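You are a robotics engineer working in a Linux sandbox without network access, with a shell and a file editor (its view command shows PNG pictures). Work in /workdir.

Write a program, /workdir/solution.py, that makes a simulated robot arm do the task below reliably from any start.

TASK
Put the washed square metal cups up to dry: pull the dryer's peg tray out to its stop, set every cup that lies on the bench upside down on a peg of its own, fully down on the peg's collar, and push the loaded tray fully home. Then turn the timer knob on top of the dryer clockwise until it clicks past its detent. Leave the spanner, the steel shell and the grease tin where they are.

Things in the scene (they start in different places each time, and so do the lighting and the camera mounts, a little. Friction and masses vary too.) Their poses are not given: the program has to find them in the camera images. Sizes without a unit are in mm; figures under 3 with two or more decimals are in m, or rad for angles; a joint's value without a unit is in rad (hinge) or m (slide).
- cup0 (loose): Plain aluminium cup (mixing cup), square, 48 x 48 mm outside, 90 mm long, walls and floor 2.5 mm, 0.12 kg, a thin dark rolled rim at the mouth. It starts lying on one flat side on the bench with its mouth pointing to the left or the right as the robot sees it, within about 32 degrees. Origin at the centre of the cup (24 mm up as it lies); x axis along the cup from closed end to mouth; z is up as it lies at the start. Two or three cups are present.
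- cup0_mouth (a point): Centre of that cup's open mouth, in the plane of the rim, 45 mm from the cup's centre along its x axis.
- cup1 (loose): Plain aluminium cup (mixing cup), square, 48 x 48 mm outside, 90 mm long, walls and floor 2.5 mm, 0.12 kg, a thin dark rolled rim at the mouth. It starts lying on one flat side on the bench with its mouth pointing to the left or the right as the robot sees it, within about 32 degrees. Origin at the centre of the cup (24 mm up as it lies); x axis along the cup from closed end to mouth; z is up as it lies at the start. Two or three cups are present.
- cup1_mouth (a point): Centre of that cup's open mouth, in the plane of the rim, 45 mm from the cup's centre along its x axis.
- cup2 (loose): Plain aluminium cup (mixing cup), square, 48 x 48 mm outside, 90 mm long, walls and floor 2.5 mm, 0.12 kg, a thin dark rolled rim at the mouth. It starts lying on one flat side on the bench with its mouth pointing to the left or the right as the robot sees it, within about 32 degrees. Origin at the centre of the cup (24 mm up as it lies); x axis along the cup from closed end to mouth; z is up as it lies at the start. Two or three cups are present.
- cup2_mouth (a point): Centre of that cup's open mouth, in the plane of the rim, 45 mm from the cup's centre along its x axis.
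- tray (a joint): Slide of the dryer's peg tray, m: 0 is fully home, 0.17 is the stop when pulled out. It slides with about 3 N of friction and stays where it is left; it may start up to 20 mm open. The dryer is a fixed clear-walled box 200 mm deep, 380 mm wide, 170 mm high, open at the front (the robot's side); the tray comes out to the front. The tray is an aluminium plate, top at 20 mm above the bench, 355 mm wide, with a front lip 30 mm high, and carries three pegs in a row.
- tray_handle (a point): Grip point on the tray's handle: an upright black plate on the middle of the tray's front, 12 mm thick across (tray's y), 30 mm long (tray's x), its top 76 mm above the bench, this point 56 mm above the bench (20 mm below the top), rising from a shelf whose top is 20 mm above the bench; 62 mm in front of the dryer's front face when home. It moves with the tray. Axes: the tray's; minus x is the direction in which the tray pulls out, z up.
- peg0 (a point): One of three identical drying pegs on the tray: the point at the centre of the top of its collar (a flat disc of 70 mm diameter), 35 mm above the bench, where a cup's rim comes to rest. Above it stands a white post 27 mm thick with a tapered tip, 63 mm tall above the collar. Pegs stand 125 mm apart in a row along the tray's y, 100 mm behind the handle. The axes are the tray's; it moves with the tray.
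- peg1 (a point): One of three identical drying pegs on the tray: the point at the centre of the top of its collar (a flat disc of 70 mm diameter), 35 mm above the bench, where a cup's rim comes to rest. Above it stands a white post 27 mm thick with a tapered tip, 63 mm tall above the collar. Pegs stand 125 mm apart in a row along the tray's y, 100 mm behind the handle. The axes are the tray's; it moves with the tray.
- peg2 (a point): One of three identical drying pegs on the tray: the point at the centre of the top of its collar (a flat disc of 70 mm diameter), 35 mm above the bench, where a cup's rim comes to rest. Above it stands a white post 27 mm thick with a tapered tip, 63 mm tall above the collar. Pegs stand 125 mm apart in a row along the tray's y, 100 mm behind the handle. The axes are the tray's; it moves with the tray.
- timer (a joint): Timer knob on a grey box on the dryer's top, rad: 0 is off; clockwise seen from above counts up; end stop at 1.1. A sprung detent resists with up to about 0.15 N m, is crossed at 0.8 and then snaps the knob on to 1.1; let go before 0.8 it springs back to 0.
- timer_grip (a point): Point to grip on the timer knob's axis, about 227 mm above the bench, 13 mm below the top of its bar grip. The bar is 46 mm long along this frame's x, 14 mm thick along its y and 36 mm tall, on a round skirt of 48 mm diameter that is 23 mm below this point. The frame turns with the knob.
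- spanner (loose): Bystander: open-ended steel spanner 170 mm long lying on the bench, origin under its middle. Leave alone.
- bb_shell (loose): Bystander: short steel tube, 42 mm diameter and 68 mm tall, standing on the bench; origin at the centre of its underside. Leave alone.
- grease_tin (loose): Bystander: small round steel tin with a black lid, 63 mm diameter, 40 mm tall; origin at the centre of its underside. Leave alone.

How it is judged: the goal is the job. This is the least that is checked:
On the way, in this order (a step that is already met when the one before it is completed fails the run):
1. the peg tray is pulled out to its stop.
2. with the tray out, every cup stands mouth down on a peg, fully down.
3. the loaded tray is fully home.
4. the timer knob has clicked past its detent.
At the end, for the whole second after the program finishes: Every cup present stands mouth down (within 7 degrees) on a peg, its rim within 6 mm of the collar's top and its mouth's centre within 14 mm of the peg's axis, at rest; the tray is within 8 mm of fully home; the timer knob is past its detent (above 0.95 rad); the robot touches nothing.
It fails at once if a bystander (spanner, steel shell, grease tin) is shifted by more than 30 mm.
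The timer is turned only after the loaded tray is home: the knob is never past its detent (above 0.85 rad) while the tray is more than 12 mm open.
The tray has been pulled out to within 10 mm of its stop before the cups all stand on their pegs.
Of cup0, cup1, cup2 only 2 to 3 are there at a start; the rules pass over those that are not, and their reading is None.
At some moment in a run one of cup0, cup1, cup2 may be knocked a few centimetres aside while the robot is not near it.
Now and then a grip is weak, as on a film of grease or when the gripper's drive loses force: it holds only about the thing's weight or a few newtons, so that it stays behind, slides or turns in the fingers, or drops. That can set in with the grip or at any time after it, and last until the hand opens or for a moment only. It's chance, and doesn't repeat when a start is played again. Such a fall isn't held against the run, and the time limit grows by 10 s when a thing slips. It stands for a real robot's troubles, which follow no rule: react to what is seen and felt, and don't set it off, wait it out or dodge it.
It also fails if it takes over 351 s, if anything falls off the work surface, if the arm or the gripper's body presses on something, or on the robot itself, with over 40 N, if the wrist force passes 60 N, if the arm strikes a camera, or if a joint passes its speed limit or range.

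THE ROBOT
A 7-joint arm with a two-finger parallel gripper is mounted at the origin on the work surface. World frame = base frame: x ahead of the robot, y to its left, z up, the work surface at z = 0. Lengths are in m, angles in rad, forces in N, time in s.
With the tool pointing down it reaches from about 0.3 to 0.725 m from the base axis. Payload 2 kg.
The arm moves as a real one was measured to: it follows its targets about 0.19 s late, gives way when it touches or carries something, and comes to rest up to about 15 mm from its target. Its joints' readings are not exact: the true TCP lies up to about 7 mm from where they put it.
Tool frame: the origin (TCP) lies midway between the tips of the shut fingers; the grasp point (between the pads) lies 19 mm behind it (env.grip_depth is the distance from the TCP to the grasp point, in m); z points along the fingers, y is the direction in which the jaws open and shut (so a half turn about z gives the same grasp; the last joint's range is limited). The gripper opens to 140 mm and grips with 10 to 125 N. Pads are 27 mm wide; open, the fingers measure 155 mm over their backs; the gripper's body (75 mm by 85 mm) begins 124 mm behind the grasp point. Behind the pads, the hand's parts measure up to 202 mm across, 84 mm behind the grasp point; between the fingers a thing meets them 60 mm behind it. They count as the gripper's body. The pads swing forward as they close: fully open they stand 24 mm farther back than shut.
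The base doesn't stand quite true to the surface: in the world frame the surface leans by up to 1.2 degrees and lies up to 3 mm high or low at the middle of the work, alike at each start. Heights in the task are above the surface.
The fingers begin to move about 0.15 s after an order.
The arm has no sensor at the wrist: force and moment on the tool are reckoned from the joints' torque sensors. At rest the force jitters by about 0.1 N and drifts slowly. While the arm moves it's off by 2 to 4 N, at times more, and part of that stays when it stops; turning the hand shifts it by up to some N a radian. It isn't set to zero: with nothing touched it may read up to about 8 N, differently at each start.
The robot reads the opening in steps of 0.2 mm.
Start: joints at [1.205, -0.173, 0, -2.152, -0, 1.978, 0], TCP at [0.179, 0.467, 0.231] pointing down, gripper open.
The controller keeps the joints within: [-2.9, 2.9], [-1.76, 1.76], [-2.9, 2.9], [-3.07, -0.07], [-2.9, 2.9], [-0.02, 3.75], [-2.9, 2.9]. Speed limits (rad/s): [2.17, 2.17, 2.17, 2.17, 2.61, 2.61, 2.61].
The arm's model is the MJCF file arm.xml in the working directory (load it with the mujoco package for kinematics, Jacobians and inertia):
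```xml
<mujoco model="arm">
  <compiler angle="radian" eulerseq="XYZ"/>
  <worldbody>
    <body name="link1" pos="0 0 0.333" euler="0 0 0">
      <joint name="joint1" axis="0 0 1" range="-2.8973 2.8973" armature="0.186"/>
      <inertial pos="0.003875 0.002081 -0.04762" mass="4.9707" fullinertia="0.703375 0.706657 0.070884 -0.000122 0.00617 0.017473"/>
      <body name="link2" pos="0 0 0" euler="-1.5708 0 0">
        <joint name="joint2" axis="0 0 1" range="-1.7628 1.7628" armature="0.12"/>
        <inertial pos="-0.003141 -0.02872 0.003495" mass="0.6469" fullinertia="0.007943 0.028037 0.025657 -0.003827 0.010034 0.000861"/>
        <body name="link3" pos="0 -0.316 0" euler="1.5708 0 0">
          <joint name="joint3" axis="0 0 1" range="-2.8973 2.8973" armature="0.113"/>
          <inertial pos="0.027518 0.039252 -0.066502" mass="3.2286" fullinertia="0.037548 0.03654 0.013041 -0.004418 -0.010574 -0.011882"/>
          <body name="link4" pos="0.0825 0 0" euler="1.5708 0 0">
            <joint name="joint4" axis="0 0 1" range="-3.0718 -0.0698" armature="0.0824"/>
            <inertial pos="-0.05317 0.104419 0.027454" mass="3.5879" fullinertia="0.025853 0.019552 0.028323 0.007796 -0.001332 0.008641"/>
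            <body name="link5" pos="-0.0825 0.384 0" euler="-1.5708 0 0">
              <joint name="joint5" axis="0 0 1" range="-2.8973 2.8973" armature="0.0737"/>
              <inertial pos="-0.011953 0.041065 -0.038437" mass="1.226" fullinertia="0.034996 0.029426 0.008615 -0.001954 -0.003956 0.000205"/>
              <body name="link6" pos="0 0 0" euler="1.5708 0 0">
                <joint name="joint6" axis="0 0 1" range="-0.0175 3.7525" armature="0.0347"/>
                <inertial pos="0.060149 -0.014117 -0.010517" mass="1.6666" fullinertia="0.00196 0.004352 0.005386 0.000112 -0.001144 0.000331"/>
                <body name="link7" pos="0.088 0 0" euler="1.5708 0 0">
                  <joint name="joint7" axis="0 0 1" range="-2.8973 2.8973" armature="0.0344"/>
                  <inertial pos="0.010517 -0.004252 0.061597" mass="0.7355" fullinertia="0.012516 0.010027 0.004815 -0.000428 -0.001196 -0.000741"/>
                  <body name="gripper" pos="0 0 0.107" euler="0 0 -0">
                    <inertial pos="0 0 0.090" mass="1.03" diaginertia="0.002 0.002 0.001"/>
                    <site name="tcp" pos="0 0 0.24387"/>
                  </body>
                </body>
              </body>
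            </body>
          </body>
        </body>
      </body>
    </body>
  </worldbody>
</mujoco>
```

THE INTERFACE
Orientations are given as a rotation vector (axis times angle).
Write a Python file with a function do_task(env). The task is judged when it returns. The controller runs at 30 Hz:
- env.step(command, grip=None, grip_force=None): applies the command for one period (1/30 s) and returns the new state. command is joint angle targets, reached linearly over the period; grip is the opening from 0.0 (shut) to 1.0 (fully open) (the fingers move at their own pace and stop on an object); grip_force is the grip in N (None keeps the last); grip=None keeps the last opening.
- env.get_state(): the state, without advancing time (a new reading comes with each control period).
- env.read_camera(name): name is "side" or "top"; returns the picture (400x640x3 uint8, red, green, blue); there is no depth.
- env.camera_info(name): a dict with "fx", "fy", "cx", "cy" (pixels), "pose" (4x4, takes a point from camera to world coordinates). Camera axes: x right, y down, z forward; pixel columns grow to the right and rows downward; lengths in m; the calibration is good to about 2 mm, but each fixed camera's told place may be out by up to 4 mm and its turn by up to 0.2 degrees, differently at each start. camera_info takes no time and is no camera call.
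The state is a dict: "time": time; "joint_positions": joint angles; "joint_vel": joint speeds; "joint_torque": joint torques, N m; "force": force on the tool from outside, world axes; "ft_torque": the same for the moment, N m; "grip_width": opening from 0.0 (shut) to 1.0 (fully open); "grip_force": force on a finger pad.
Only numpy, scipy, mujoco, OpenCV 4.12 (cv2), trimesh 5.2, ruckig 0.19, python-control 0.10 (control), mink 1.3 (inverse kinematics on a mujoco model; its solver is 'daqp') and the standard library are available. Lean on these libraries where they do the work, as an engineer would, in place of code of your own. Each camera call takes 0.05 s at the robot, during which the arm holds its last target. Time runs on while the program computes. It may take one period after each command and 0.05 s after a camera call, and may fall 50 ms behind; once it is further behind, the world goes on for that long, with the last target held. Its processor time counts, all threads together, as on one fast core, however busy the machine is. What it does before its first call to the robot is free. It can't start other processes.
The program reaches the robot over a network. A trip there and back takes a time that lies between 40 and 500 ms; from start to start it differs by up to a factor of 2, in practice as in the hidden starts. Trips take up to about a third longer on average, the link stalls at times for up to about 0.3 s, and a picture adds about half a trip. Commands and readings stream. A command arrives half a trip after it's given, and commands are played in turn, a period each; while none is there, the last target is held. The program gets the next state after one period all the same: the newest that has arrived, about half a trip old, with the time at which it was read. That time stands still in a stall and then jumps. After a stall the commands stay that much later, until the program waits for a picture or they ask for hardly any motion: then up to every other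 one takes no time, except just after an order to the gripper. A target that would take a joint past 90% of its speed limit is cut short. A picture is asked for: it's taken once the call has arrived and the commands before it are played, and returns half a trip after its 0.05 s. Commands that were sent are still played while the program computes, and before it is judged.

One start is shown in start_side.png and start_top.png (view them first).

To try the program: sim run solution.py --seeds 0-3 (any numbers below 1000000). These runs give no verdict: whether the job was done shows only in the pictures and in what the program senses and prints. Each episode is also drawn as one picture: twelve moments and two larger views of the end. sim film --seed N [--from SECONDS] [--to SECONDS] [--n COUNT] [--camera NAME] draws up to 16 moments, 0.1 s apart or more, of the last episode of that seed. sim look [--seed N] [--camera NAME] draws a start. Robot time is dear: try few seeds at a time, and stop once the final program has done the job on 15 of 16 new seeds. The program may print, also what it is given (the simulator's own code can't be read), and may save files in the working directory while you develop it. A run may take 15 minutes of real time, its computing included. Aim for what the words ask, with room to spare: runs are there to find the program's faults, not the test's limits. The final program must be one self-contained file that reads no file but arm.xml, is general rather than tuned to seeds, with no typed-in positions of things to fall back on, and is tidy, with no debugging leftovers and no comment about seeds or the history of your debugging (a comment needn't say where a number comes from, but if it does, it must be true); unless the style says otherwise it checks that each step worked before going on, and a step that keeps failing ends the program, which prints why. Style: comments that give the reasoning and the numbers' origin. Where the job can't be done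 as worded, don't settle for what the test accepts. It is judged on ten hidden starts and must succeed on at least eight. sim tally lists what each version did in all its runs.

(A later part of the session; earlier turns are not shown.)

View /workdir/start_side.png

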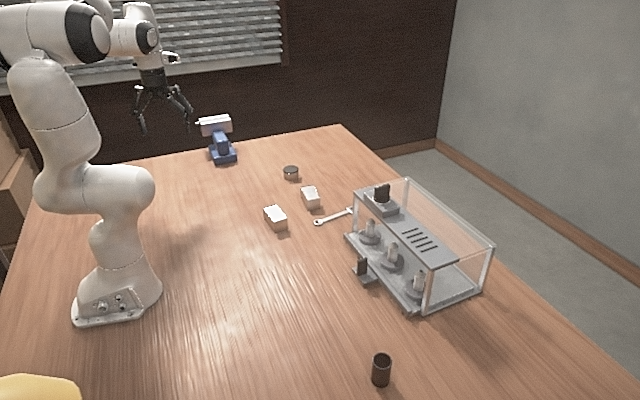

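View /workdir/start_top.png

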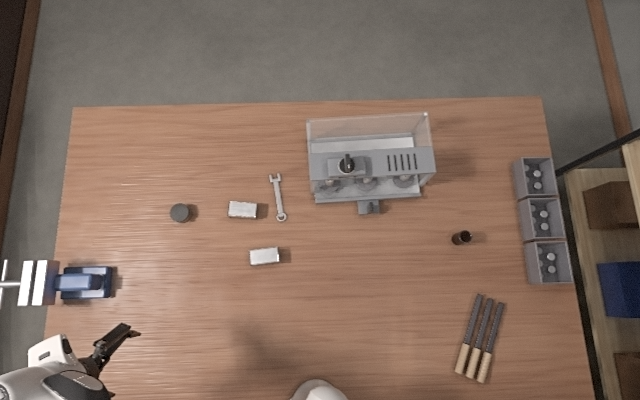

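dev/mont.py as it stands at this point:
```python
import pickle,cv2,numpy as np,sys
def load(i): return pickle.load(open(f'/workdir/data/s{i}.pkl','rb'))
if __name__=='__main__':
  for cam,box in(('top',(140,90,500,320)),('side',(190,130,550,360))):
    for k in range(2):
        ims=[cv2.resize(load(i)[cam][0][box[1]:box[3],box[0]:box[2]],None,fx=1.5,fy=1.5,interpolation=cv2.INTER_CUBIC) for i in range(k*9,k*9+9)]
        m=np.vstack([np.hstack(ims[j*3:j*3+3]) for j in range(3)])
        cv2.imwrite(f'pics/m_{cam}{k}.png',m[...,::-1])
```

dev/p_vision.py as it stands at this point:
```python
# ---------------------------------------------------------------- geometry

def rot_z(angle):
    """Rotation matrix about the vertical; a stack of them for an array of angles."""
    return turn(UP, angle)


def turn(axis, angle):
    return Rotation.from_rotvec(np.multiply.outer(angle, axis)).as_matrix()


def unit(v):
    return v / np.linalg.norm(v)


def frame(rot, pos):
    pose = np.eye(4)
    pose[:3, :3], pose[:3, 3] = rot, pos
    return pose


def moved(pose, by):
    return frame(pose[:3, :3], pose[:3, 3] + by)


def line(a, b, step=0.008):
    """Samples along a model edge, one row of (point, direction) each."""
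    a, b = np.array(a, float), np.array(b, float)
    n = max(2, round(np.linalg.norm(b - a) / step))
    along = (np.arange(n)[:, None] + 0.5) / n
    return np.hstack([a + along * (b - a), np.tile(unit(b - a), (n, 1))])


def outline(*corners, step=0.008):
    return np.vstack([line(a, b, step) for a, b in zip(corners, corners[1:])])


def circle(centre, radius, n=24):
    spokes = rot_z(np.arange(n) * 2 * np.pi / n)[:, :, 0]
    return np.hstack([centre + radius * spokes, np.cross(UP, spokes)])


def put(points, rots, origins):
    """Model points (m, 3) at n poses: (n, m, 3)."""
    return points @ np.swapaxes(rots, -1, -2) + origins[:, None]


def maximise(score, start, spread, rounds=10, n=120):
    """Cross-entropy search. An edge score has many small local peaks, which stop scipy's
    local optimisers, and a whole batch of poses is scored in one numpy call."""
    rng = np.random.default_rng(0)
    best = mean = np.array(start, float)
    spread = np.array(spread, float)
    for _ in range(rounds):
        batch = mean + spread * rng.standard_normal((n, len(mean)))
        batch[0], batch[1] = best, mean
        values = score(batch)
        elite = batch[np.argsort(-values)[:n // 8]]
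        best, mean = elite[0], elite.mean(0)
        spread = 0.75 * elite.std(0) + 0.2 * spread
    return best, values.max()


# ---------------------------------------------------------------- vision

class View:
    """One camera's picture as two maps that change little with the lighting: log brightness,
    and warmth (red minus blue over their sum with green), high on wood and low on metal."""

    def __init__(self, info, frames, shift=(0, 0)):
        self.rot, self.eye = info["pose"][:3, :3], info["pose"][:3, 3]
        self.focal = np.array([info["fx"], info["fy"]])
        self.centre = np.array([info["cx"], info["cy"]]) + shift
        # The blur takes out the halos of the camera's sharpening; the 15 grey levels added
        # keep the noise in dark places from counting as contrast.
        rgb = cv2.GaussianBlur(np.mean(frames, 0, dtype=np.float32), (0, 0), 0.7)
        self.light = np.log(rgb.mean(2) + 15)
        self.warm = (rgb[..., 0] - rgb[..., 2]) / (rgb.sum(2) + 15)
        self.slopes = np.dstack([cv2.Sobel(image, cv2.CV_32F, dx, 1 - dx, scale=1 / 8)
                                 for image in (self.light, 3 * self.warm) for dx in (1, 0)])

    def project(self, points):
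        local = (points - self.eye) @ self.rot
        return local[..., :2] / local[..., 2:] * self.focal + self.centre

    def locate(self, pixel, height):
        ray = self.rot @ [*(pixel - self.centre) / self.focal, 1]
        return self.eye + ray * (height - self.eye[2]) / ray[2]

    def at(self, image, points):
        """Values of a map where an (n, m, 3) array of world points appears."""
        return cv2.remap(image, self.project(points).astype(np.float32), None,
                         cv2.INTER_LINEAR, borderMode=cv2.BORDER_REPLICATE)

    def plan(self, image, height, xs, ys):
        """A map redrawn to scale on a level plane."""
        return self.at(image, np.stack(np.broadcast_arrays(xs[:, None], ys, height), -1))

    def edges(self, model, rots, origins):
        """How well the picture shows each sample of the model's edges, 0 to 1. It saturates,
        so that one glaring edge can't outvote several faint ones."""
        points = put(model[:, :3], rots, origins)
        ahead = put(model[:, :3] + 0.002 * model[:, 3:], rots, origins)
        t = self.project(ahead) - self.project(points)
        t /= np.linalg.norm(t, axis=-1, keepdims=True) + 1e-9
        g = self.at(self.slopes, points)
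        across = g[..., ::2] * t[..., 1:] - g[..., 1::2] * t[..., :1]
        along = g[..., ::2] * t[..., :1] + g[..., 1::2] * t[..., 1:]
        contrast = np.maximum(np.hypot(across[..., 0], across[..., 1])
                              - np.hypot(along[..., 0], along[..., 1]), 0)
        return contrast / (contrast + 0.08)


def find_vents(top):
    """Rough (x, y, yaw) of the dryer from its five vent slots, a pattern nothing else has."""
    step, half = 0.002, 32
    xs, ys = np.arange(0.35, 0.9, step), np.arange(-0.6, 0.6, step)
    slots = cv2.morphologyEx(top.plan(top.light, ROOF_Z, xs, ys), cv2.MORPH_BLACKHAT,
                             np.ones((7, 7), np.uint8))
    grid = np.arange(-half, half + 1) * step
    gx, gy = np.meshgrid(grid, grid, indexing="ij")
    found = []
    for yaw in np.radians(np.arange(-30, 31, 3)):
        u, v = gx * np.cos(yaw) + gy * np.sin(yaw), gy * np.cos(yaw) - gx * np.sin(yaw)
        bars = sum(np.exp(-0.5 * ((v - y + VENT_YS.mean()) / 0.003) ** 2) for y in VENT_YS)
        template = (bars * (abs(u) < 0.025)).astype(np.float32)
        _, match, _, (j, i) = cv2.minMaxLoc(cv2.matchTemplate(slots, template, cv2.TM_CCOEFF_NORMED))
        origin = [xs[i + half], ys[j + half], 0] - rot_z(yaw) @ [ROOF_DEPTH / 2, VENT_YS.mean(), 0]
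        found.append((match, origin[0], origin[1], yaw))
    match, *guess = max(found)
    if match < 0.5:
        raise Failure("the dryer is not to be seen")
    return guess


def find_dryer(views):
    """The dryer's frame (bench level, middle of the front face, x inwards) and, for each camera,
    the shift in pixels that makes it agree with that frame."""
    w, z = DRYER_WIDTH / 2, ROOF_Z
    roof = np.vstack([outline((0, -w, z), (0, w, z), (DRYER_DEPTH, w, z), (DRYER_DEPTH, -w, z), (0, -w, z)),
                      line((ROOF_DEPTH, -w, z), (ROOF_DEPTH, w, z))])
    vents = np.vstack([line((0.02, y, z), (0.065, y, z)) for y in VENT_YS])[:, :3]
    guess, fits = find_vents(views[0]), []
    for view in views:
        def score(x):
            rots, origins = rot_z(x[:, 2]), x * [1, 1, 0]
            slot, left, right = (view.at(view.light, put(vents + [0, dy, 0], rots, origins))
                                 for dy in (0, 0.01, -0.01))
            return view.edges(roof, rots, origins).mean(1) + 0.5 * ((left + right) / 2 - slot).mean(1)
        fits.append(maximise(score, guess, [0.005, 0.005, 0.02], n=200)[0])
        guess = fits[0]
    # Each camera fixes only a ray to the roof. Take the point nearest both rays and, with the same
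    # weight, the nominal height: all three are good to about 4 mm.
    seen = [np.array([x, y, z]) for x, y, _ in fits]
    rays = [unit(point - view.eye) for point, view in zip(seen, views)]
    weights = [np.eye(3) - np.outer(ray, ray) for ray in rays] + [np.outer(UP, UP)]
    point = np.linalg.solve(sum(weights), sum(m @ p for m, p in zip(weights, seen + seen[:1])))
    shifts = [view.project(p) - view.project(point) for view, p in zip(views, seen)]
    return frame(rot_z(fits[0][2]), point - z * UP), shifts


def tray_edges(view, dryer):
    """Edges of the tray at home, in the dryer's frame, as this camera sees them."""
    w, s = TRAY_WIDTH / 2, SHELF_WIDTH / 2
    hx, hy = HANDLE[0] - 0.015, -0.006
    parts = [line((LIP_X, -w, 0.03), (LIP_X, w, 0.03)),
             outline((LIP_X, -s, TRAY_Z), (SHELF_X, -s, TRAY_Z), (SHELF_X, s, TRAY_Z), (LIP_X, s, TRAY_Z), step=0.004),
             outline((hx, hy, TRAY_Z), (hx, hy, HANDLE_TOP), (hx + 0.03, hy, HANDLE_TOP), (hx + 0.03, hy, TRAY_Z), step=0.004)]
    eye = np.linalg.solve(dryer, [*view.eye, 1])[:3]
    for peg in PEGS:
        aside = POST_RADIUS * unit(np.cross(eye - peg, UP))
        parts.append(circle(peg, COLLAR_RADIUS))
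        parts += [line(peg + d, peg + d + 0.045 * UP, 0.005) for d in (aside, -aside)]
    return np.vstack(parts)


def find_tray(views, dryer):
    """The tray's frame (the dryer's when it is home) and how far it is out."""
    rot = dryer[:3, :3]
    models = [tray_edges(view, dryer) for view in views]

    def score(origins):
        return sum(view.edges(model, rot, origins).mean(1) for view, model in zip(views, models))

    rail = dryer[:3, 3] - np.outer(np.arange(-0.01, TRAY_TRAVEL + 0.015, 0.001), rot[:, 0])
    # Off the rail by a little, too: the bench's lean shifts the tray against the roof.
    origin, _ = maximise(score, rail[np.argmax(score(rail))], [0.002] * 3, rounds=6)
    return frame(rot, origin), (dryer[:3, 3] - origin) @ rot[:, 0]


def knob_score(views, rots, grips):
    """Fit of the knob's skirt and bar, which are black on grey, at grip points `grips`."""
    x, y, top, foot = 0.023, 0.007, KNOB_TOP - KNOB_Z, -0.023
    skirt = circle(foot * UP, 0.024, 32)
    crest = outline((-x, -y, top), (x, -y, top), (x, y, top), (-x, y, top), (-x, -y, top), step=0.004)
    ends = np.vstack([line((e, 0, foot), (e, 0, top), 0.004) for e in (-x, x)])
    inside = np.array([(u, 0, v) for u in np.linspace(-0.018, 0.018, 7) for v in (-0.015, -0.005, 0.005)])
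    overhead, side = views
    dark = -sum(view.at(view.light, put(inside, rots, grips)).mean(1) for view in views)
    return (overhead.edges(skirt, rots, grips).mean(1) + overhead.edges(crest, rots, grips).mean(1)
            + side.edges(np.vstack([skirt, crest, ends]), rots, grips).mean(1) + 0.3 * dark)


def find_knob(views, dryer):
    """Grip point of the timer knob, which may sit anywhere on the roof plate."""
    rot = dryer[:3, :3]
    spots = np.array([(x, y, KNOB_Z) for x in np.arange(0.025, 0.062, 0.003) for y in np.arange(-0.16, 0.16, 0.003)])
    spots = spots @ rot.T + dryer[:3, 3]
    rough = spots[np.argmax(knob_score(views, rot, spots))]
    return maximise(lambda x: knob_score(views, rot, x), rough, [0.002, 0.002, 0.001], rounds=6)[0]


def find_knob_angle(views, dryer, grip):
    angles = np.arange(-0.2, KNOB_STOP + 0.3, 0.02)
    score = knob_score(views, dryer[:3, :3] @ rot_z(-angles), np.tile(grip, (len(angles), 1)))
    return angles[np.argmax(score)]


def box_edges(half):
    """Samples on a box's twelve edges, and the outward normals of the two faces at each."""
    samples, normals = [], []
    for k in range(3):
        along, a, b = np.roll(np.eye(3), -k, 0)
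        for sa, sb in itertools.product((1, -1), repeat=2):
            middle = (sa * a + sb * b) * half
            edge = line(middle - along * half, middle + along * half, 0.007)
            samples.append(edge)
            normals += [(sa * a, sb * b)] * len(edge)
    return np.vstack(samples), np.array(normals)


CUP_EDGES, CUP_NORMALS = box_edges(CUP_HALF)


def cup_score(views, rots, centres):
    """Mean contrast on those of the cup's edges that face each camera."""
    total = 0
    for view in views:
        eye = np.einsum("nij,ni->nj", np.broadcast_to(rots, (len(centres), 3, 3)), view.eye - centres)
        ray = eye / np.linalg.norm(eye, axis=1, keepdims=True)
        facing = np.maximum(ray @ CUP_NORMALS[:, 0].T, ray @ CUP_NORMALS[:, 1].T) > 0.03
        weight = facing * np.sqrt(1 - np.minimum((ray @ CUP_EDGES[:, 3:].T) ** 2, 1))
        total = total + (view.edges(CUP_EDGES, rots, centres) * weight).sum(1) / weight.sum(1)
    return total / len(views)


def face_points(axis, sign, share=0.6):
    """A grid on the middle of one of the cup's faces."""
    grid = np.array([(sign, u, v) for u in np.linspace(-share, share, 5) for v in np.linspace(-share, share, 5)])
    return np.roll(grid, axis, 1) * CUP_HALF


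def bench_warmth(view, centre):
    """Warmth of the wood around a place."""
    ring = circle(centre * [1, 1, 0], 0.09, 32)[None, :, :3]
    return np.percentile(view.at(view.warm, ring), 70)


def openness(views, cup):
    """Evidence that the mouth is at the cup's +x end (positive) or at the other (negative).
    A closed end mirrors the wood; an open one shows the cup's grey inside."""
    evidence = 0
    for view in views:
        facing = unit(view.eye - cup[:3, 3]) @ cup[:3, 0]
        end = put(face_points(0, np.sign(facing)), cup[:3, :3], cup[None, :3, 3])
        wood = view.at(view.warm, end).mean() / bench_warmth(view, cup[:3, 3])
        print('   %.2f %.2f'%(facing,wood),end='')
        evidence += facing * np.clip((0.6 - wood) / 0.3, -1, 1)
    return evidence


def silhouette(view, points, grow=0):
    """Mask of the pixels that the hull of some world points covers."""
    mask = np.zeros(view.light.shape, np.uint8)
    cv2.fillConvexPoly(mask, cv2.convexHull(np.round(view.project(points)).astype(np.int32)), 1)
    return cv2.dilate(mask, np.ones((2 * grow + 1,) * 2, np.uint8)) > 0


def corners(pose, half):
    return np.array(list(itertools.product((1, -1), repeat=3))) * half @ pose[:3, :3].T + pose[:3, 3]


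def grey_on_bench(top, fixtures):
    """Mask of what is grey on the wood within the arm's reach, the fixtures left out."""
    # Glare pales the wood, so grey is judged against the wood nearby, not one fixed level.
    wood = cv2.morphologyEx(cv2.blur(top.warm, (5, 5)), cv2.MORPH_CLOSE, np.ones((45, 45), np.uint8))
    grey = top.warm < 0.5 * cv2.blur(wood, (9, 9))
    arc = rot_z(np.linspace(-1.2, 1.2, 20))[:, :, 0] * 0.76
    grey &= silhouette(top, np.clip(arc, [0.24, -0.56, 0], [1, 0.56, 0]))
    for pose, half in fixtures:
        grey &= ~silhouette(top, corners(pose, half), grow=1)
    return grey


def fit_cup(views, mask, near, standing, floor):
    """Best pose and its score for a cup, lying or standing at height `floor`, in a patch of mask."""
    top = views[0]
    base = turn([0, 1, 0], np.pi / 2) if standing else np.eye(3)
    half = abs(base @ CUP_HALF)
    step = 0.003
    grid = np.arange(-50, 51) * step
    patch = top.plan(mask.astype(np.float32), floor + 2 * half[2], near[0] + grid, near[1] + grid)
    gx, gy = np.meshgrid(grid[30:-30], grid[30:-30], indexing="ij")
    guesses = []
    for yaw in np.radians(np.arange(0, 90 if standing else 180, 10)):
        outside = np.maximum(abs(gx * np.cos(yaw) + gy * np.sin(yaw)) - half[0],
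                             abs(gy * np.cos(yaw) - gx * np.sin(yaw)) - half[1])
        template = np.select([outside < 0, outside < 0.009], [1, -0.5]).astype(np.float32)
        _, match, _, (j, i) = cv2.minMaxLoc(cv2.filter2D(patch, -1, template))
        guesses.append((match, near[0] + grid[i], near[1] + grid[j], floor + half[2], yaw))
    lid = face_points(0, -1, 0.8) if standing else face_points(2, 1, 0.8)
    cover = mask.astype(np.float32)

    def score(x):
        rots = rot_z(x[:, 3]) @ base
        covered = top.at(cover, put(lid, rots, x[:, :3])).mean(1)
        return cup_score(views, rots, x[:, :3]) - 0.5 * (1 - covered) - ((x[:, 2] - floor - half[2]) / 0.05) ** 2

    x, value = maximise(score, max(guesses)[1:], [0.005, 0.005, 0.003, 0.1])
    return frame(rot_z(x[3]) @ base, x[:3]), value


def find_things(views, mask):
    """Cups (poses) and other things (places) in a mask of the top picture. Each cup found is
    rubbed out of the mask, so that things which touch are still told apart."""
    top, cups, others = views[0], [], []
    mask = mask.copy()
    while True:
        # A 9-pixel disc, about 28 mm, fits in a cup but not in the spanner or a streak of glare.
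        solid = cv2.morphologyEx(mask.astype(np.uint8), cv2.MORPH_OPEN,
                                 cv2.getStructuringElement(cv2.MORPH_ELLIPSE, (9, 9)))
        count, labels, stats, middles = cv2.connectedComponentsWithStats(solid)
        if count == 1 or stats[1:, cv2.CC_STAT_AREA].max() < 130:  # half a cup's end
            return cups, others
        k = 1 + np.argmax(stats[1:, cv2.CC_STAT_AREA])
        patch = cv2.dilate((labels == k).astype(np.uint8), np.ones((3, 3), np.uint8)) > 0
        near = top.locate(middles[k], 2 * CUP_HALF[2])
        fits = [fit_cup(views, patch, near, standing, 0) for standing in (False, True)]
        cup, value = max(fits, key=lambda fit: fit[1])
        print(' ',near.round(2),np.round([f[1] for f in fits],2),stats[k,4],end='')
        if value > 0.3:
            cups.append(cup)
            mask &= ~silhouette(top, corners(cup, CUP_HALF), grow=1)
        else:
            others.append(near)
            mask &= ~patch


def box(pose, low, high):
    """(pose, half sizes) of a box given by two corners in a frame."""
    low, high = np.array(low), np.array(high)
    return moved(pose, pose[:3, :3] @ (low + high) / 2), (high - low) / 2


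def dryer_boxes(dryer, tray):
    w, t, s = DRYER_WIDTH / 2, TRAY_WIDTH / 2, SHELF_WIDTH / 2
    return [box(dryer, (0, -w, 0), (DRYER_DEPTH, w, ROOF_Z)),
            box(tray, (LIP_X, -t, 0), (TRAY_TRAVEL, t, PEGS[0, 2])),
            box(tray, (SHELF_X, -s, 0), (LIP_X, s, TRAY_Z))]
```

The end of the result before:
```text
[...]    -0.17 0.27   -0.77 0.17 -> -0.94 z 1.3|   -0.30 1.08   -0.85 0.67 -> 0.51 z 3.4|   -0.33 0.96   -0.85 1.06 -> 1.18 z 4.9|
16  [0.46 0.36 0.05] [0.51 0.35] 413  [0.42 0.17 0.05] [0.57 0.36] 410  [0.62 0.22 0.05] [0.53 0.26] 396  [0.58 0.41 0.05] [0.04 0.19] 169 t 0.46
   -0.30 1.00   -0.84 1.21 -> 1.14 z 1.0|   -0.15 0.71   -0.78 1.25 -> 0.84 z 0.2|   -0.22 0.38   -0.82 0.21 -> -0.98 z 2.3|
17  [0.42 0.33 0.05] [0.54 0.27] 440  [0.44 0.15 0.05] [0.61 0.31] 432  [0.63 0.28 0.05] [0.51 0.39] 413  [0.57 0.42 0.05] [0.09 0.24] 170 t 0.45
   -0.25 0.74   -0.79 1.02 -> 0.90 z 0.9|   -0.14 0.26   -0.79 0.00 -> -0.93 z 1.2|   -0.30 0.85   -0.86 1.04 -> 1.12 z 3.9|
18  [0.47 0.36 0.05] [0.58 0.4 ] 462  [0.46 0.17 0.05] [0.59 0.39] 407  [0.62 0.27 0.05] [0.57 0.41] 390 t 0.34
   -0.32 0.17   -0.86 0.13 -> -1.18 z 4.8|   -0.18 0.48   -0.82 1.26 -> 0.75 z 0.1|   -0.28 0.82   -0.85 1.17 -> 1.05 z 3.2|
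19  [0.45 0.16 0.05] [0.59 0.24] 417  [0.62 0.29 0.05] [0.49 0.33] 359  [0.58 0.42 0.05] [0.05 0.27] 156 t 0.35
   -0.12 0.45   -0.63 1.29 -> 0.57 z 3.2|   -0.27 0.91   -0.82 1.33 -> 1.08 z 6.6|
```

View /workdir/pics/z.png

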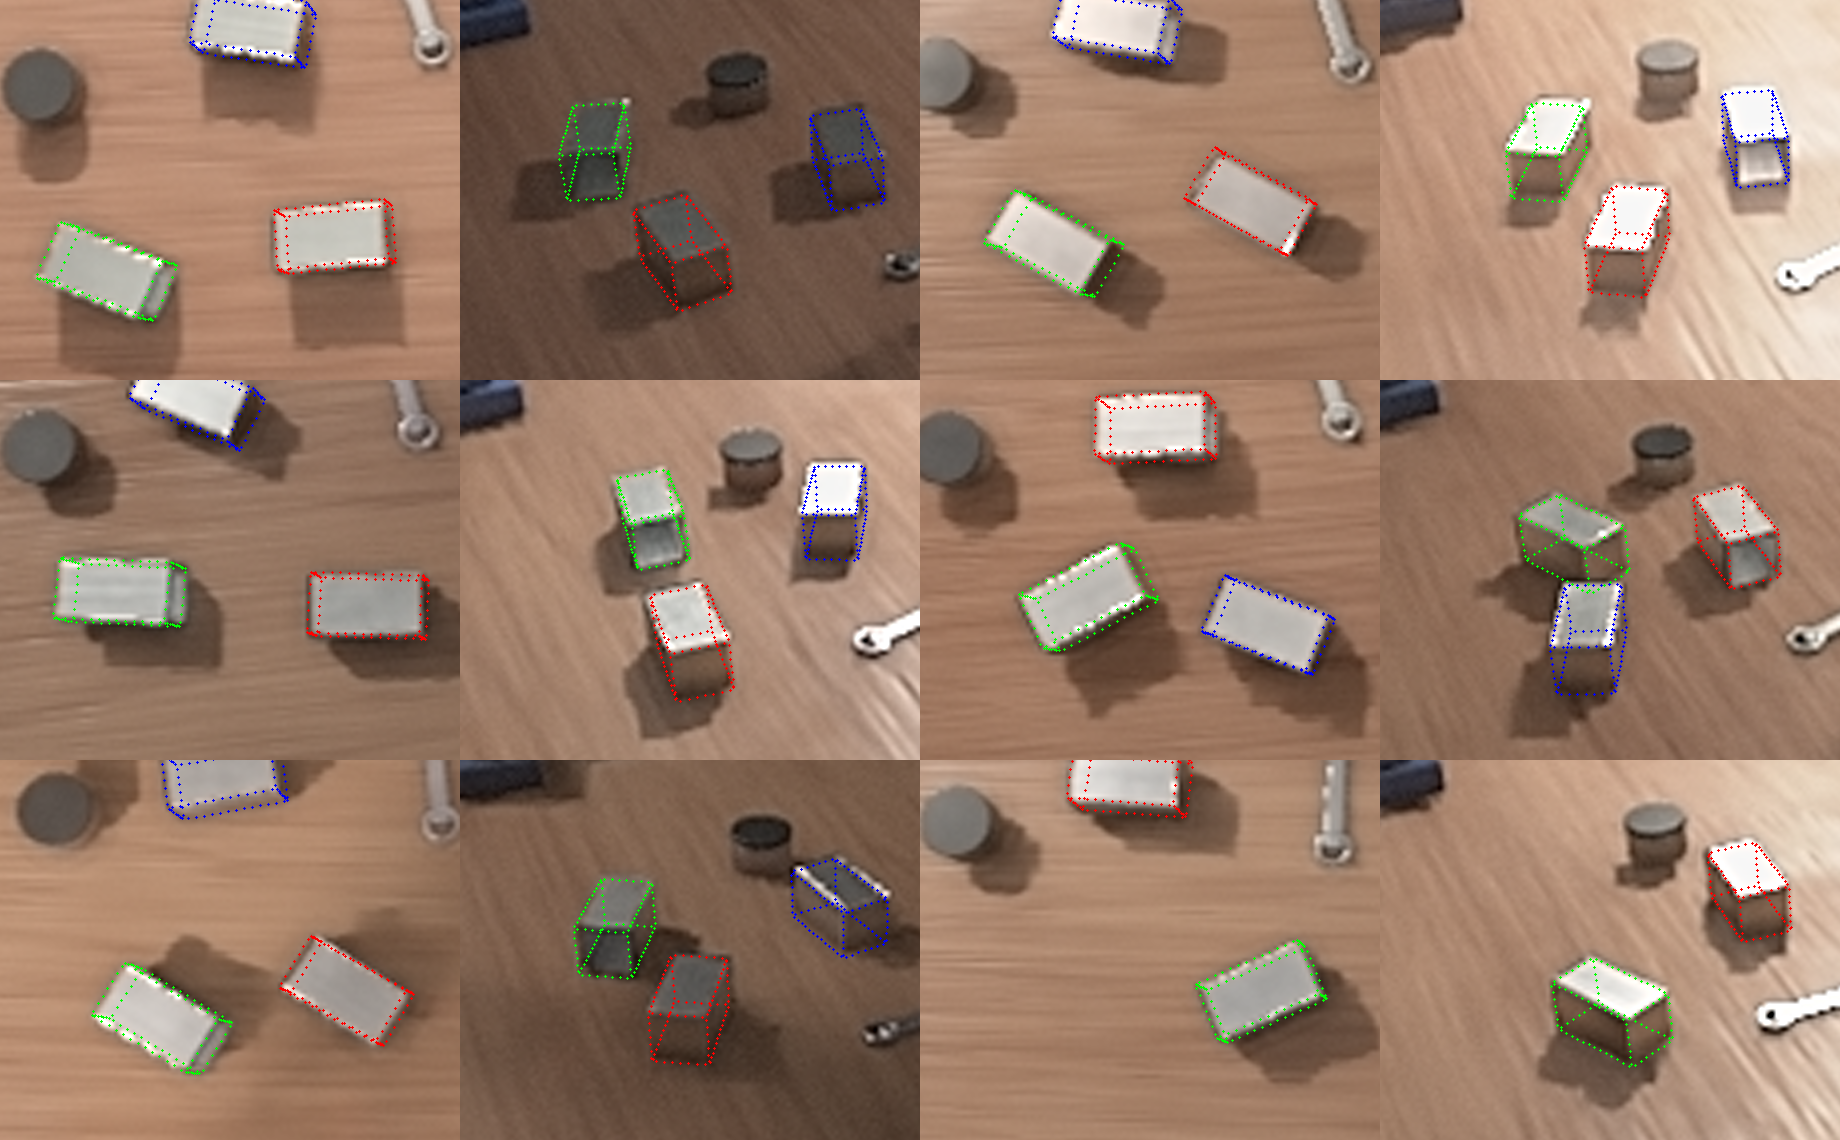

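```bash
cd /workdir; python - <<'E'
s=open('dev/p_vision.py').read()
s=s.replace("        print(' ',near.round(2),np.round([f[1] for f in fits],2),stats[k,4],end='')\n","")
s=s.replace("if value > 0.3:","if value > 0.35:").replace("* 0.76","* 0.82")
a=s.index('def openness');b=s.index('def silhouette')
s=s[:a]+'''def openness(views, cup, cups):
    """Evidence that a lying cup's mouth is at its +x end (positive) or the other (negative).
    A closed end mirrors the wood; an open one shows the cup's grey inside."""
    evidence = 0
    for view in views:
        facing = unit(view.eye - cup[:3, 3]) @ cup[:3, 0]
        end = put(face_points(0, np.sign(facing)), cup[:3, :3], cup[None, :3, 3])
        clear = np.ones(end.shape[:2], bool)
        for other in cups:
            if np.linalg.norm(other[:3, 3] - view.eye) < np.linalg.norm(cup[:3, 3] - view.eye):
                clear &= view.at(silhouette(view, corners(other, CUP_HALF), 1).astype(np.float32), end) == 0
        if clear.any():
            # Open ends measured 0 to 0.5 of the wood's warmth, closed ones 0.7 to 1.6.
            wood = view.at(view.warm, end)[clear].mean() / bench_warmth(view, cup[:3, 3])
            evidence += facing * abs(facing) * clear.mean() * np.clip((0.6 - wood) / 0.3, -1, 1)
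    return evidence


'''+s[b:]
s+='''

def find_held_cup(views, hand, expected):
    """Pose and score of the cup between the pads, which may have turned about the jaws' axis."""
    def poses(x):
        rots = turn(hand[:3, 1], x[:, 3])
        return rots @ expected[:3, :3], hand[:3, 3] + rots @ (expected[:3, 3] - hand[:3, 3]) + x[:, :3]

    x, value = maximise(lambda x: cup_score(views, *poses(x)), np.zeros(4), [0.005] * 3 + [0.06], rounds=12, n=240)
    rots, centres = poses(x[None])
    print("held", x.round(4), value)
    return frame(rots[0], centres[0]), value
'''
open('dev/p_vision.py','w').write(s)
E
cat > dev/p_arm.py <<'E'


# ---------------------------------------------------------------- planning

# Collision groups, as bits of MuJoCo's contype: the arm's root, its far end, and the scene.
ROOT, LIMB, SCENE = 1, 2, 4

# Capsules (body, group, from, to, radius) that roughly cover the links of an arm of this type.
LINKS = [("link1", ROOT, (0, 0, -0.3), (0, 0, 0), 0.085),
         ("link2", ROOT, (0, 0, -0.06), (0, 0, 0.06), 0.065),
         ("link2", ROOT, (0, 0, 0), (0, -0.2, 0), 0.065),
         ("link5", LIMB, (0, 0, -0.22), (0, 0.07, -0.1), 0.055),
         ("link5", LIMB, (0, 0, 0), (0, 0.075, 0), 0.06),
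         ("link6", LIMB, (0.088, 0.04, 0), (0.088, -0.03, 0), 0.052),
         ("link7", LIMB, (0, 0, 0.04), (0, 0, 0.08), 0.05),
         ("link7", LIMB, (0, 0, 0.08), (0.045, 0.045, 0.08), 0.025)]
CUP_OPENING = 0.09  # 21 mm to spare on each side of a cup
# Boxes (low, high corner) of the hand at that opening, from the grasp point; the thickness and
# width of the linkage are estimates, the rest is from the description.
HAND = [((-0.04, -0.043, -0.22), (0.04, 0.043, -0.124)),
        ((-0.02, -0.09, -0.135), (0.02, 0.09, -0.06)),
        ((-0.014, 0.045, -0.06), (0.014, 0.06, 0.014)),
        ((-0.014, -0.06, -0.06), (0.014, -0.045, 0.014))]
FAR = 0.05  # gaps wider than this are not measured


class Planner:
    """Kinematics of the grasp point, and clearance between the arm and a scene of boxes."""

    def __init__(self, grip_depth):
        self.spec = mujoco.MjSpec.from_file("arm.xml")
        self.grasp = self.spec.site("tcp").pos - grip_depth * UP
        self.spec.body("gripper").add_site(name="grasp", pos=self.grasp)
        for joint in self.spec.joints:
            joint.range = joint.range + [0.12, -0.12]  # room for the friction feed and for overshoot
        for body, group, a, b, radius in LINKS:
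            self.spec.body(body).add_geom(type=mujoco.mjtGeom.mjGEOM_CAPSULE, fromto=a + b, size=[radius, 0, 0],
                                          contype=group, conaffinity=LIMB * (group == ROOT))
        for low, high in HAND:
            self.add_box(self.spec.body("gripper"), *box(frame(np.eye(3), self.grasp), low, high), LIMB)
        model = self.spec.compile()
        self.config = mink.Configuration(model)
        self.limits = [mink.ConfigurationLimit(model)]
        self.reach = mink.FrameTask("grasp", "site", position_cost=1, orientation_cost=0.3, lm_damping=0.5)
        self.posture = mink.PostureTask(model, cost=0.02)
        self.set_scene([])

    @staticmethod
    def add_box(body, pose, half, group):
        body.add_geom(type=mujoco.mjtGeom.mjGEOM_BOX, pos=pose[:3, 3], size=half,
                      quat=Rotation.from_matrix(pose[:3, :3]).as_quat(scalar_first=True),
                      contype=group, conaffinity=LIMB * (group == SCENE))

    def set_scene(self, boxes, held=None):
        """`held` is the pose of a carried cup in the hand's frame."""
        spec = self.spec.copy()
        for pose, half in boxes:
            self.add_box(spec.worldbody, pose, half, SCENE)
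        if held is not None:
            self.add_box(spec.body("gripper"), moved(held, self.grasp), CUP_HALF, LIMB)
        for geom in spec.geoms:
            geom.margin = FAR
        self.model = spec.compile()
        self.data = mujoco.MjData(self.model)

    def hand(self, q):
        self.data.qpos[:] = q
        mujoco.mj_kinematics(self.model, self.data)
        site = self.data.site("grasp")
        return frame(site.xmat.reshape(3, 3), site.xpos)

    def gap(self, q):
        self.hand(q)
        mujoco.mj_collision(self.model, self.data)
        return self.data.contact.dist.min(initial=FAR)

    def solve(self, pose, seed, anchored=0):
        """Joints near `seed` that put the hand at `pose`, or None. For the first `anchored` rounds
        the spare degree of freedom is drawn back to the seed."""
        self.config.update(seed)
        self.reach.set_target(mink.SE3.from_matrix(pose))
        for k in range(anchored + 15):
            if k >= anchored and np.linalg.norm(self.reach.compute_error(self.config)) < 4e-4:
                return self.config.q
            self.posture.set_target(seed if k < anchored else self.config.q)
            change = mink.solve_ik(self.config, [self.reach, self.posture], 1, "daqp", limits=self.limits)
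            self.config.integrate_inplace(change / max(1, abs(change).max() / 0.5), 1)
        return None

    def solve_afresh(self, pose):
        """Elbow-up joints for a pose, wherever the arm is now."""
        wrist = pose[:3, 3] - 0.33 * pose[:3, 2]
        seed = np.array([np.arctan2(wrist[1], wrist[0]), 0, 0, -2.1, 0, 2.1, 0])
        twist = self.hand(seed)[:3, :3].T @ pose[:3, :3]
        seed[6] = np.clip(np.arctan2(twist[1, 0] - twist[0, 1], twist[0, 0] + twist[1, 1]), -2.7, 2.7)
        return self.solve(pose, seed, anchored=10)

    def through(self, q, poses):
        """Joint path from q through closely spaced poses, or None."""
        path = [q]
        for pose in poses:
            path.append(self.solve(pose, path[-1]))
            if path[-1] is None:
                return None
        return np.array(path)

    def straight(self, q, goal):
        start = self.hand(q)
        shift = goal[:3, 3] - start[:3, 3]
        spin = Rotation.from_matrix(goal[:3, :3] @ start[:3, :3].T).as_rotvec()
        n = 1 + int(max(np.linalg.norm(shift) / 0.025, np.linalg.norm(spin) / 0.15))
        return self.through(q, [frame(turn(spin, u) @ start[:3, :3], start[:3, 3] + u * shift)
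                                for u in np.arange(1, n + 1) / n])

    def route(self, start, goal):
        """A clear path between two postures. The joints are blended, which keeps the wrist within
        its range, and then corrected so that the hand keeps to a line, arched if need be."""
        a, b = self.hand(start)[:3, 3], self.hand(goal)[:3, 3]
        n = 8 + int(max(np.linalg.norm(b - a) / 0.04, abs(goal - start).max() / 0.2))
        needed = min(0.025, self.gap(start) - 0.003, self.gap(goal) - 0.003)
        inward = -unit((a + b) * [1, 1, 0])
        for rise, back in ((0, 0), (0.05, 0), (0.1, 0.04), (0.18, 0.06), (0.12, 0.14), (0.28, 0.1)):
            path = [start]
            for t in np.arange(1, n) / n:
                u = t * t * (3 - 2 * t)
                blend = start + u * (goal - start)
                spot = a + u * (b - a) + np.sin(np.pi * t) * rise * UP + np.sin(np.pi * u) * back * inward
                q = self.solve(frame(self.hand(blend)[:3, :3], spot), blend)
                if q is None or min(self.gap(q), self.gap((q + path[-1]) / 2)) < needed:
                    break
                path.append(q)
            else:
                return np.array(path + [goal])
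        return None


# ---------------------------------------------------------------- motion

# Lead of target over joint at which each joint starts to slide, rad, measured on the arm.
FRICTION_BAND = np.array([0.018, 0.017, 0.014, 0.007, 0.021, 0.023, 0.025])
JOINT_SPEED = 0.55 * np.array([2.17] * 4 + [2.61] * 3)
MAX_OPENING = 0.14


class Arm:
    """Plays paths on the soft, late arm, and makes up for its friction."""

    def __init__(self, env, planner):
        self.env, self.planner = env, planner
        self.state = env.get_state()
        self.q = np.array(self.state["joint_positions"])  # where the arm is meant to be
        self.sense = np.zeros(7)  # direction in which each joint last moved
        self.trim = np.zeros(7)
        self.recent = deque([self.q], maxlen=18)  # 0.6 s: the arm's lag and a trip of the link
        self.forces = deque([self.state["force"]], maxlen=4)

    def pose(self):
        """Where the joints' readings put the hand."""
        return self.planner.hand(self.state["joint_positions"])

    def target(self):
        return self.planner.hand(self.q)

    def force(self):
        return np.mean(self.forces, 0)

    def width(self):
        return self.state["grip_width"] * MAX_OPENING

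    def tick(self, q, trimming=False, **grip):
        self.sense = np.clip(self.sense + (q - self.q) / 0.002, -1, 1)
        self.q = q
        self.recent.append(q)
        if trimming:
            # Measured against the nearest recent target, so that lag doesn't count as error.
            errors = np.array(self.recent) - self.state["joint_positions"]
            error = errors[np.argmin(np.linalg.norm(errors, axis=1))]
            self.trim = np.clip(self.trim + 0.05 * error, -0.04, 0.04)
        self.state = self.env.step(q + 0.85 * FRICTION_BAND * self.sense + self.trim, **grip)
        self.forces.append(self.state["force"])

    def wait(self, seconds):
        for _ in range(round(seconds / DT)):
            self.tick(self.q)

    def settle(self, tolerance=0.0015, patience=2.0):
        """Wait, clear of any contact, until the hand rests at its target."""
        goal = self.target()[:3, 3]
        for k in range(round(patience / DT)):
            self.tick(self.q, trimming=True)
            if (k > 10 and np.linalg.norm(self.pose()[:3, 3] - goal) < tolerance
                    and abs(self.state["joint_vel"]).max() < 0.03):
                return

    def follow(self, path, speed, stop=None, trimming=False):
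        """Play a joint path at up to `speed` m/s at the hand. True if `stop()` cut it short."""
        if path is None:
            raise Failure("a pose on the way is out of reach")
        spots = np.array([self.planner.hand(q)[:3, 3] for q in path])
        # The path's parameter is the time it would take at full speed throughout.
        spans = np.maximum(np.linalg.norm(np.diff(spots, axis=0), axis=1) / speed,
                           (abs(np.diff(path, axis=0)) / JOINT_SPEED).max(1))
        knots = np.concatenate([[0], np.cumsum(spans + 1e-6)])
        curve = CubicSpline(knots, path)
        ramp = ruckig.InputParameter(1)
        ramp.current_position, ramp.target_position = [0], [knots[-1]]
        ramp.max_velocity, ramp.max_acceleration, ramp.max_jerk = [1], [2 if speed > 0.15 else 4], [15]
        timing = ruckig.Trajectory(1)
        ruckig.Ruckig(1).calculate(ramp, timing)
        for t in np.arange(DT, timing.duration + DT, DT):
            self.tick(curve(timing.at_time(min(t, timing.duration))[0][0]), trimming)
            if stop and stop():
                return True
        if stop:
            for _ in range(14):  # the arm is still catching up
                self.tick(self.q, trimming)
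                if stop():
                    return True
        return False

    def move(self, goal, speed=0.15, **how):
        return self.follow(self.planner.straight(self.q, goal), speed, **how)

    def travel(self, goal, stop=None):
        """Go to a posture around the planner's scene."""
        if abs(goal - self.q).max() < 1e-3:
            return False
        path = self.planner.route(self.q, goal)
        if path is None:
            raise Failure("there is no clear way for the arm")
        self.trim = np.zeros(7)  # it belongs to the posture being left
        return self.follow(path, 0.4, stop)

    def pushed(self, direction, newtons):
        """A test for a rise in force along a direction, counted from now, as the reading has no zero."""
        rest = self.force()
        return lambda: (self.force() - rest) @ direction > newtons

    def yield_to_contact(self):
        """Take the target back to where the arm has come to rest."""
        self.wait(0.3)
        self.trim = np.zeros(7)
        self.follow(np.array([self.q, self.state["joint_positions"]]), 0.15)
        self.sense = np.zeros(7)
        self.wait(0.3)

    def grip(self, opening, force=None):
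        """Order the fingers and wait until they stand still; returns the width."""
        self.tick(self.q, grip=opening / MAX_OPENING, grip_force=force)
        self.wait(0.4)
        widths = deque(maxlen=6)
        before, began = self.width(), self.state["time"]
        while self.state["time"] < began + 2:
            self.tick(self.q)
            widths.append(self.width())
            started = abs(widths[-1] - before) > 0.001 or self.state["time"] > began + 0.5
            if started and len(widths) == widths.maxlen and np.ptp(widths) < 0.0005:
                break
        return self.width()
E
cat > dev/p_task.py <<'E'


# ---------------------------------------------------------------- the job

CAMERAS = ("top", "side")
BENCH = box(np.eye(4), (-1, -1, -0.1), (1, 1, -0.012))
BAR_OPENING = 0.055
MOUTH_DOWN = turn([0, 1, 0], np.pi / 2)
TRIES = 4


def tool(approach, jaws, point):
    return frame(np.column_stack([np.cross(jaws, approach), jaws, approach]), point)


class Job:
    def __init__(self, env):
        self.env = env
        self.planner = Planner(env.grip_depth)
        self.arm = Arm(env, self.planner)
        self.lookout = self.arm.q.copy()
        self.shifts = [(0, 0), (0, 0)]
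        self.dryer, self.shifts = find_dryer(self.look())
        self.knob = find_knob(self.look(), self.dryer)
        self.seated = {}
        self.survey()

    def say(self, text):
        print(f"{self.arm.state['time']:5.1f} s  {text}")

    def look(self):
        return [View(self.env.camera_info(name), [self.env.read_camera(name) for _ in range(2)], shift)
                for name, shift in zip(CAMERAS, self.shifts)]

    def peg(self, k):
        return self.tray[:3, :3] @ PEGS[k] + self.tray[:3, 3]

    def set_scene(self, held=None, without=None, posts=True):
        boxes = [BENCH] + dryer_boxes(self.dryer, self.tray)
        rot = self.dryer[:3, :3]
        boxes.append(box(frame(rot, self.knob), (-0.03, -0.06, -0.06), (0.03, 0.06, -0.03)))
        if without != "knob":
            boxes.append(box(frame(rot, self.knob), (-0.024, -0.024, -0.03), (0.024, 0.024, 0.013)))
        if without != "handle":
            boxes.append(box(self.tray, HANDLE - (0.015, 0.006, 0.036), HANDLE + (0.015, 0.006, 0.02)))
        for k, peg in enumerate(PEGS):
            r, h = (0.034, 0.09) if k in self.seated else (POST_RADIUS, POST_HEIGHT)
            if without != ("peg", k):
                boxes.append(box(self.tray, peg - (r, r, 0), peg + (r, r, h)))
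        boxes += [(cup, CUP_HALF) for k, cup in enumerate(self.cups) if without != ("cup", k)]
        boxes += [box(frame(np.eye(3), spot * [1, 1, 0]), (-0.028, -0.028, 0), (0.028, 0.028, 0.04)) for spot in self.others]
        self.planner.set_scene(boxes, held)

    def survey(self):
        if self.arm.q is not self.lookout and hasattr(self, "tray"):
            self.set_scene()
            self.arm.travel(self.lookout)
            self.arm.wait(0.2)
        views = self.views = self.look()
        self.tray, self.opening = find_tray(views, self.dryer)
        self.cups, self.others = find_things(views, grey_on_bench(views[0], dryer_boxes(self.dryer, self.tray)))
        self.say(f"tray {self.opening:.4f} cups {[c[:3,3].round(3) for c in self.cups]}")

    def cheapest(self, options):
        """options: (cost, pose)"""
        best = None
        for cost, pose, rise in options:
            q = self.planner.solve_afresh(pose)
            if q is None:
                continue
            up = self.planner.straight(q, moved(pose, rise * UP))
            if up is None:
                continue
            gap = min(map(self.planner.gap, up))
            cost += 0.1 * abs(up[-1] - self.arm.q).max() + 30 * max(0, 0.015 - gap) + abs(q[6]) * 0.1
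            if gap > 0.003 and (best is None or cost < best[0]):
                best = cost, pose, up[-1]
        if best is None:
            raise Failure("no way to reach")
        return best[1:]

    def take_bar(self, what, point, tilts, thickness, rise):
        rot, arm = self.dryer[:3, :3], self.arm
        self.set_scene(without=what)
        pose, above = self.cheapest([(0.3 * k, tool(rot @ [np.sin(t), 0, -np.cos(t)], s * rot[:, 1], point), rise)
                                     for k, t in enumerate(tilts) for s in (1, -1)])
        self.set_scene()
        arm.tick(arm.q, grip=BAR_OPENING / MAX_OPENING, grip_force=50)
        arm.travel(above)
        arm.settle(0.003)
        if arm.move(pose, 0.07, stop=arm.pushed(UP, 8), trimming=True):
            self.say("bump")
            return False
        arm.settle()
        w = arm.grip(0)
        self.say(f"grip {w} {arm.force()}")
        return abs(w - thickness) < 0.005

    def let_go(self, rise):
        arm = self.arm
        arm.yield_to_contact()
        arm.grip(BAR_OPENING)
        arm.move(moved(arm.target(), rise * UP))

    def slide_tray(self, goal):
        arm, axis = self.arm, self.dryer[:3, 0]
        for _ in range(TRIES):
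            point = self.tray[:3, :3] @ HANDLE + self.tray[:3, 3] + 0.002 * UP
            if self.take_bar("handle", point, (0.25, 0.1), 0.012, 0.065):
                way = axis * np.sign(self.opening - goal)
                end = moved(arm.target(), (self.opening - goal) * axis)
                resisted = arm.pushed(-way, 14)
                def stop():
                    return resisted() or arm.width() < 0.006
                if not arm.move(moved(end, -0.01 * way), 0.1, stop=stop):
                    r = arm.move(moved(end, 0.035 * way), 0.03, stop=stop)
                    self.say(f"end {r} {(arm.pose()[:3,3]-end[:3,3]).round(4)} {arm.force()}")
            self.let_go(0.075)
            self.tray = moved(self.dryer, -goal * axis)
            self.survey()
            if abs(self.opening - goal) < 0.005:
                return
        raise Failure("tray")

    def over_peg(self, k, held, swing, height):
        """Hand pose that holds the cup mouth down over peg k."""
        hand = MOUTH_DOWN @ held[:3, :3].T
        across = np.cross(hand[:, 1], UP)
        across *= np.sign(across @ hand[:, 2])
        want = -self.tray[:3, 1]
        yaw = np.arctan2(want[1], want[0]) - np.arctan2(across[1], across[0]) + swing
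        return frame(rot_z(yaw) @ MOUTH_DOWN, self.peg(k) + (CUP_HALF[0] + height) * UP) @ np.linalg.inv(held)

    def load_cup(self):
        arm, planner = self.arm, self.planner
        k = min(set(range(3)) - set(self.seated))
        j = int(np.argmin([np.linalg.norm(c[:2, 3]) for c in self.cups]))
        cup = self.cups[j]
        o = openness(self.views, cup, self.cups)
        if o < 0:
            cup = cup @ frame(rot_z(np.pi), 0)
        self.say(f"openness {o}")
        point = cup[:3, 3] - 0.01 * cup[:3, 0] + 0.009 * UP
        self.set_scene(without=("cup", j))
        pose, above = self.cheapest([(abs(t - 45) / 30, tool(np.sin(np.radians(t)) * cup[:3, 0] - np.cos(np.radians(t)) * UP, s * cup[:3, 1], point), 0.07)
                                     for t in (45, 35) for s in (1, -1)])
        self.set_scene()
        arm.tick(arm.q, grip=CUP_OPENING / MAX_OPENING, grip_force=50)
        arm.travel(above)
        arm.settle(0.003)
        r = arm.move(pose, 0.07, stop=arm.pushed(UP, 8), trimming=True)
        arm.settle()
        held = np.linalg.inv(arm.pose()) @ cup
        self.say(f"bump {r} grip {arm.grip(0)} {arm.force()}")
        arm.move(moved(pose, 0.08 * UP))
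        self.set_scene(held, without=("cup", j))
        pose, q = self.cheapest([(abs(s), self.over_peg(k, held, s, POST_HEIGHT + 0.02), 0.005) for s in (0, 0.3, 0.6)])
        arm.travel(q)
        for _ in range(3):
            arm.settle()
            hand = arm.pose()
            seen, value = find_held_cup(self.look(), hand, hand @ held)
            held = np.linalg.inv(hand) @ seen
            err = seen[:3, 3] + seen[:3, 0] * 0.045 - self.peg(k)
            self.say(f"mouth {err.round(4)}")
            if np.linalg.norm(err[:2]) < 0.003:
                break
            arm.move(self.over_peg(k, held, 0, POST_HEIGHT + 0.02))
        down = moved(arm.target(), -(err[2] + 0.012) * UP)
        r = arm.move(down, 0.04, stop=arm.pushed(UP, 7))
        self.say(f"down {r} {(arm.pose()[:3,3]-down[:3,3]).round(4)} {arm.force()}")
        arm.yield_to_contact()
        arm.grip(0.08)
        arm.move(moved(arm.target(), -0.06 * arm.target()[:3, 2] + 0.04 * UP))
        self.seated[k] = 1
        del self.cups[j]
        self.survey()

    def turn_timer(self):
        arm = self.arm
        if self.take_bar("knob", self.knob + 0.008 * UP, (0, 0.2), 0.014, 0.045):
            start = arm.target()
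            poses = [frame(rot_z(-a) @ start[:3, :3], start[:3, 3]) for a in np.linspace(0, 1.1, 12)[1:]]
            arm.follow(self.planner.through(arm.q, poses), 0.1)
            arm.wait(0.5)
            self.say(f"turned {arm.state['ft_torque']} {arm.force()}")
        self.let_go(0.05)
        self.survey()
        self.say(f"knob {find_knob_angle(self.views, self.dryer, self.knob)}")

    def run(self):
        self.slide_tray(TRAY_TRAVEL)
        for _ in range(len(self.cups)):
            self.load_cup()
        self.slide_tray(0)
        self.turn_timer()


def do_task(env):
    try:
        Job(env).run()
    except Failure as failure:
        print("Stopped:", failure)
E
cat > dev/log_tail.py <<'E'


_do = do_task
class _Env:
    def __init__(s, env): s.e=env; s.log=[]; s.pics=[]; s.grip_depth=env.grip_depth
    def step(s,q,**k):
        r=s.e.step(q,**k); s.log.append((np.array(q),k,r,_J[0].arm.q if hasattr(_J[0],'arm') else q)); return r
    def get_state(s): return s.e.get_state()
    def camera_info(s,c): return s.e.camera_info(c)
    def read_camera(s,c):
        im=s.e.read_camera(c); s.pics.append((c,im,s.e.get_state())); return im
_J=[None]; _calls=[]
def _wrap(name):
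    f=globals()[name]
    def g(views,*a,**k):
        r=f(views,*a,**k); _calls.append((name,len(_E[0].pics),a,k,r)); return r
    globals()[name]=g
for _n in ('find_held_cup','find_dryer','find_tray','find_seated_cup','find_things','find_knob_angle'):
    if _n in globals(): _wrap(_n)
_E=[None]
_init=Job.__init__
def _i(self,env): _J[0]=self; _init(self,env)
Job.__init__=_i
def do_task(env):
    import pickle,traceback
    e=_E[0]=_Env(env); info={c:env.camera_info(c) for c in CAMERAS}
    tag='%05d'%(abs(info['top']['pose'][0,3])*1e7%1e5); print('tag',tag)
    try: _do(e)
    except Exception: traceback.print_exc(file=__import__('sys').stdout)
    pickle.dump(dict(log=e.log,pics=e.pics,info=info,calls=_calls),open('/workdir/data/run_%s.pkl'%tag,'wb'))
E
cat > dev/build.sh <<'E'
cd /workdir; cat dev/p_head.py dev/p_vision.py dev/p_arm.py dev/p_task.py > solution.py; cat solution.py dev/log_tail.py > dev/logged.py
E
sh dev/build.sh
cat > dev/fake.py <<'E'
# kinematic stand-in: catches planning and coding errors without robot time
import sys,time; sys.path[:0]=['dev','.']
from mont import load
import solution as S, numpy as np
class Env:
    grip_depth=.0188
    def __init__(s,d): s.d=d; s.s=dict(d['s']); s.g=1; s.vmax=0
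    def get_state(s): return dict(s.s)
    def step(s,q,grip=None,grip_force=None):
        if grip is not None: s.g=grip
        s.s=dict(s.s,time=s.s['time']+1/30,joint_positions=J.arm.q.copy(),grip_width=max(s.g,.09)); return s.s
    def camera_info(s,c): return s.d[c+'_info']
    def read_camera(s,c): return s.d[c][0]
for i in map(int,sys.argv[1:]):
    J=S.Job(Env(load(i))); t=time.process_time()
    def sv(): 
        J.set_scene(); J.arm.travel(J.lookout); J.opening=(J.dryer-J.tray)[:3,3]@J.dryer[:3,0]
    J.survey=sv; S.find_held_cup=lambda v,h,e:(e,1)
    J.run(); print('cpu',time.process_time()-t)
E
python dev/fake.py 0 1
```

```text
  0.0 s  tray 0.0042 cups [array([0.419, 0.36 , 0.027]), array([0.44 , 0.173, 0.023]), array([0.62 , 0.241, 0.025])]
  6.3 s  grip 0.0126 [-0.0479014  -4.29340832 -1.35158422]
 11.4 s  end False [-0.0348 -0.0038  0.    ] [-0.0479014  -4.29340832 -1.35158422]
 16.4 s  openness 0.6419004625814178
Traceback (most recent call last):
  File "/workdir/dev/fake.py", line 19, in <module>
    J.run(); print('cpu',time.process_time()-t)
    ~~~~~^^
  File "/workdir/solution.py", line 863, in run
    self.load_cup()
    ~~~~~~~~~~~~~^^
  File "/workdir/solution.py", line 814, in load_cup
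    pose, above = self.cheapest([(abs(t - 45) / 30, tool(np.sin(np.radians(t)) * cup[:3, 0] - np.cos(np.radians(t)) * UP, s * cup[:3, 1], point), 0.07)
                  ~~~~~~~~~~~~~^^^^^^^^^^^^^^^^^^^^^^^^^^^^^^^^^^^^^^^^^^^^^^^^^^^^^^^^^^^^^^^^^^^^^^^^^^^^^^^^^^^^^^^^^^^^^^^^^^^^^^^^^^^^^^^^^^^^^^^^
  File "/workdir/solution.py", line 748, in cheapest
    raise Failure("no way to reach")
solution.Failure: no way to reach
```

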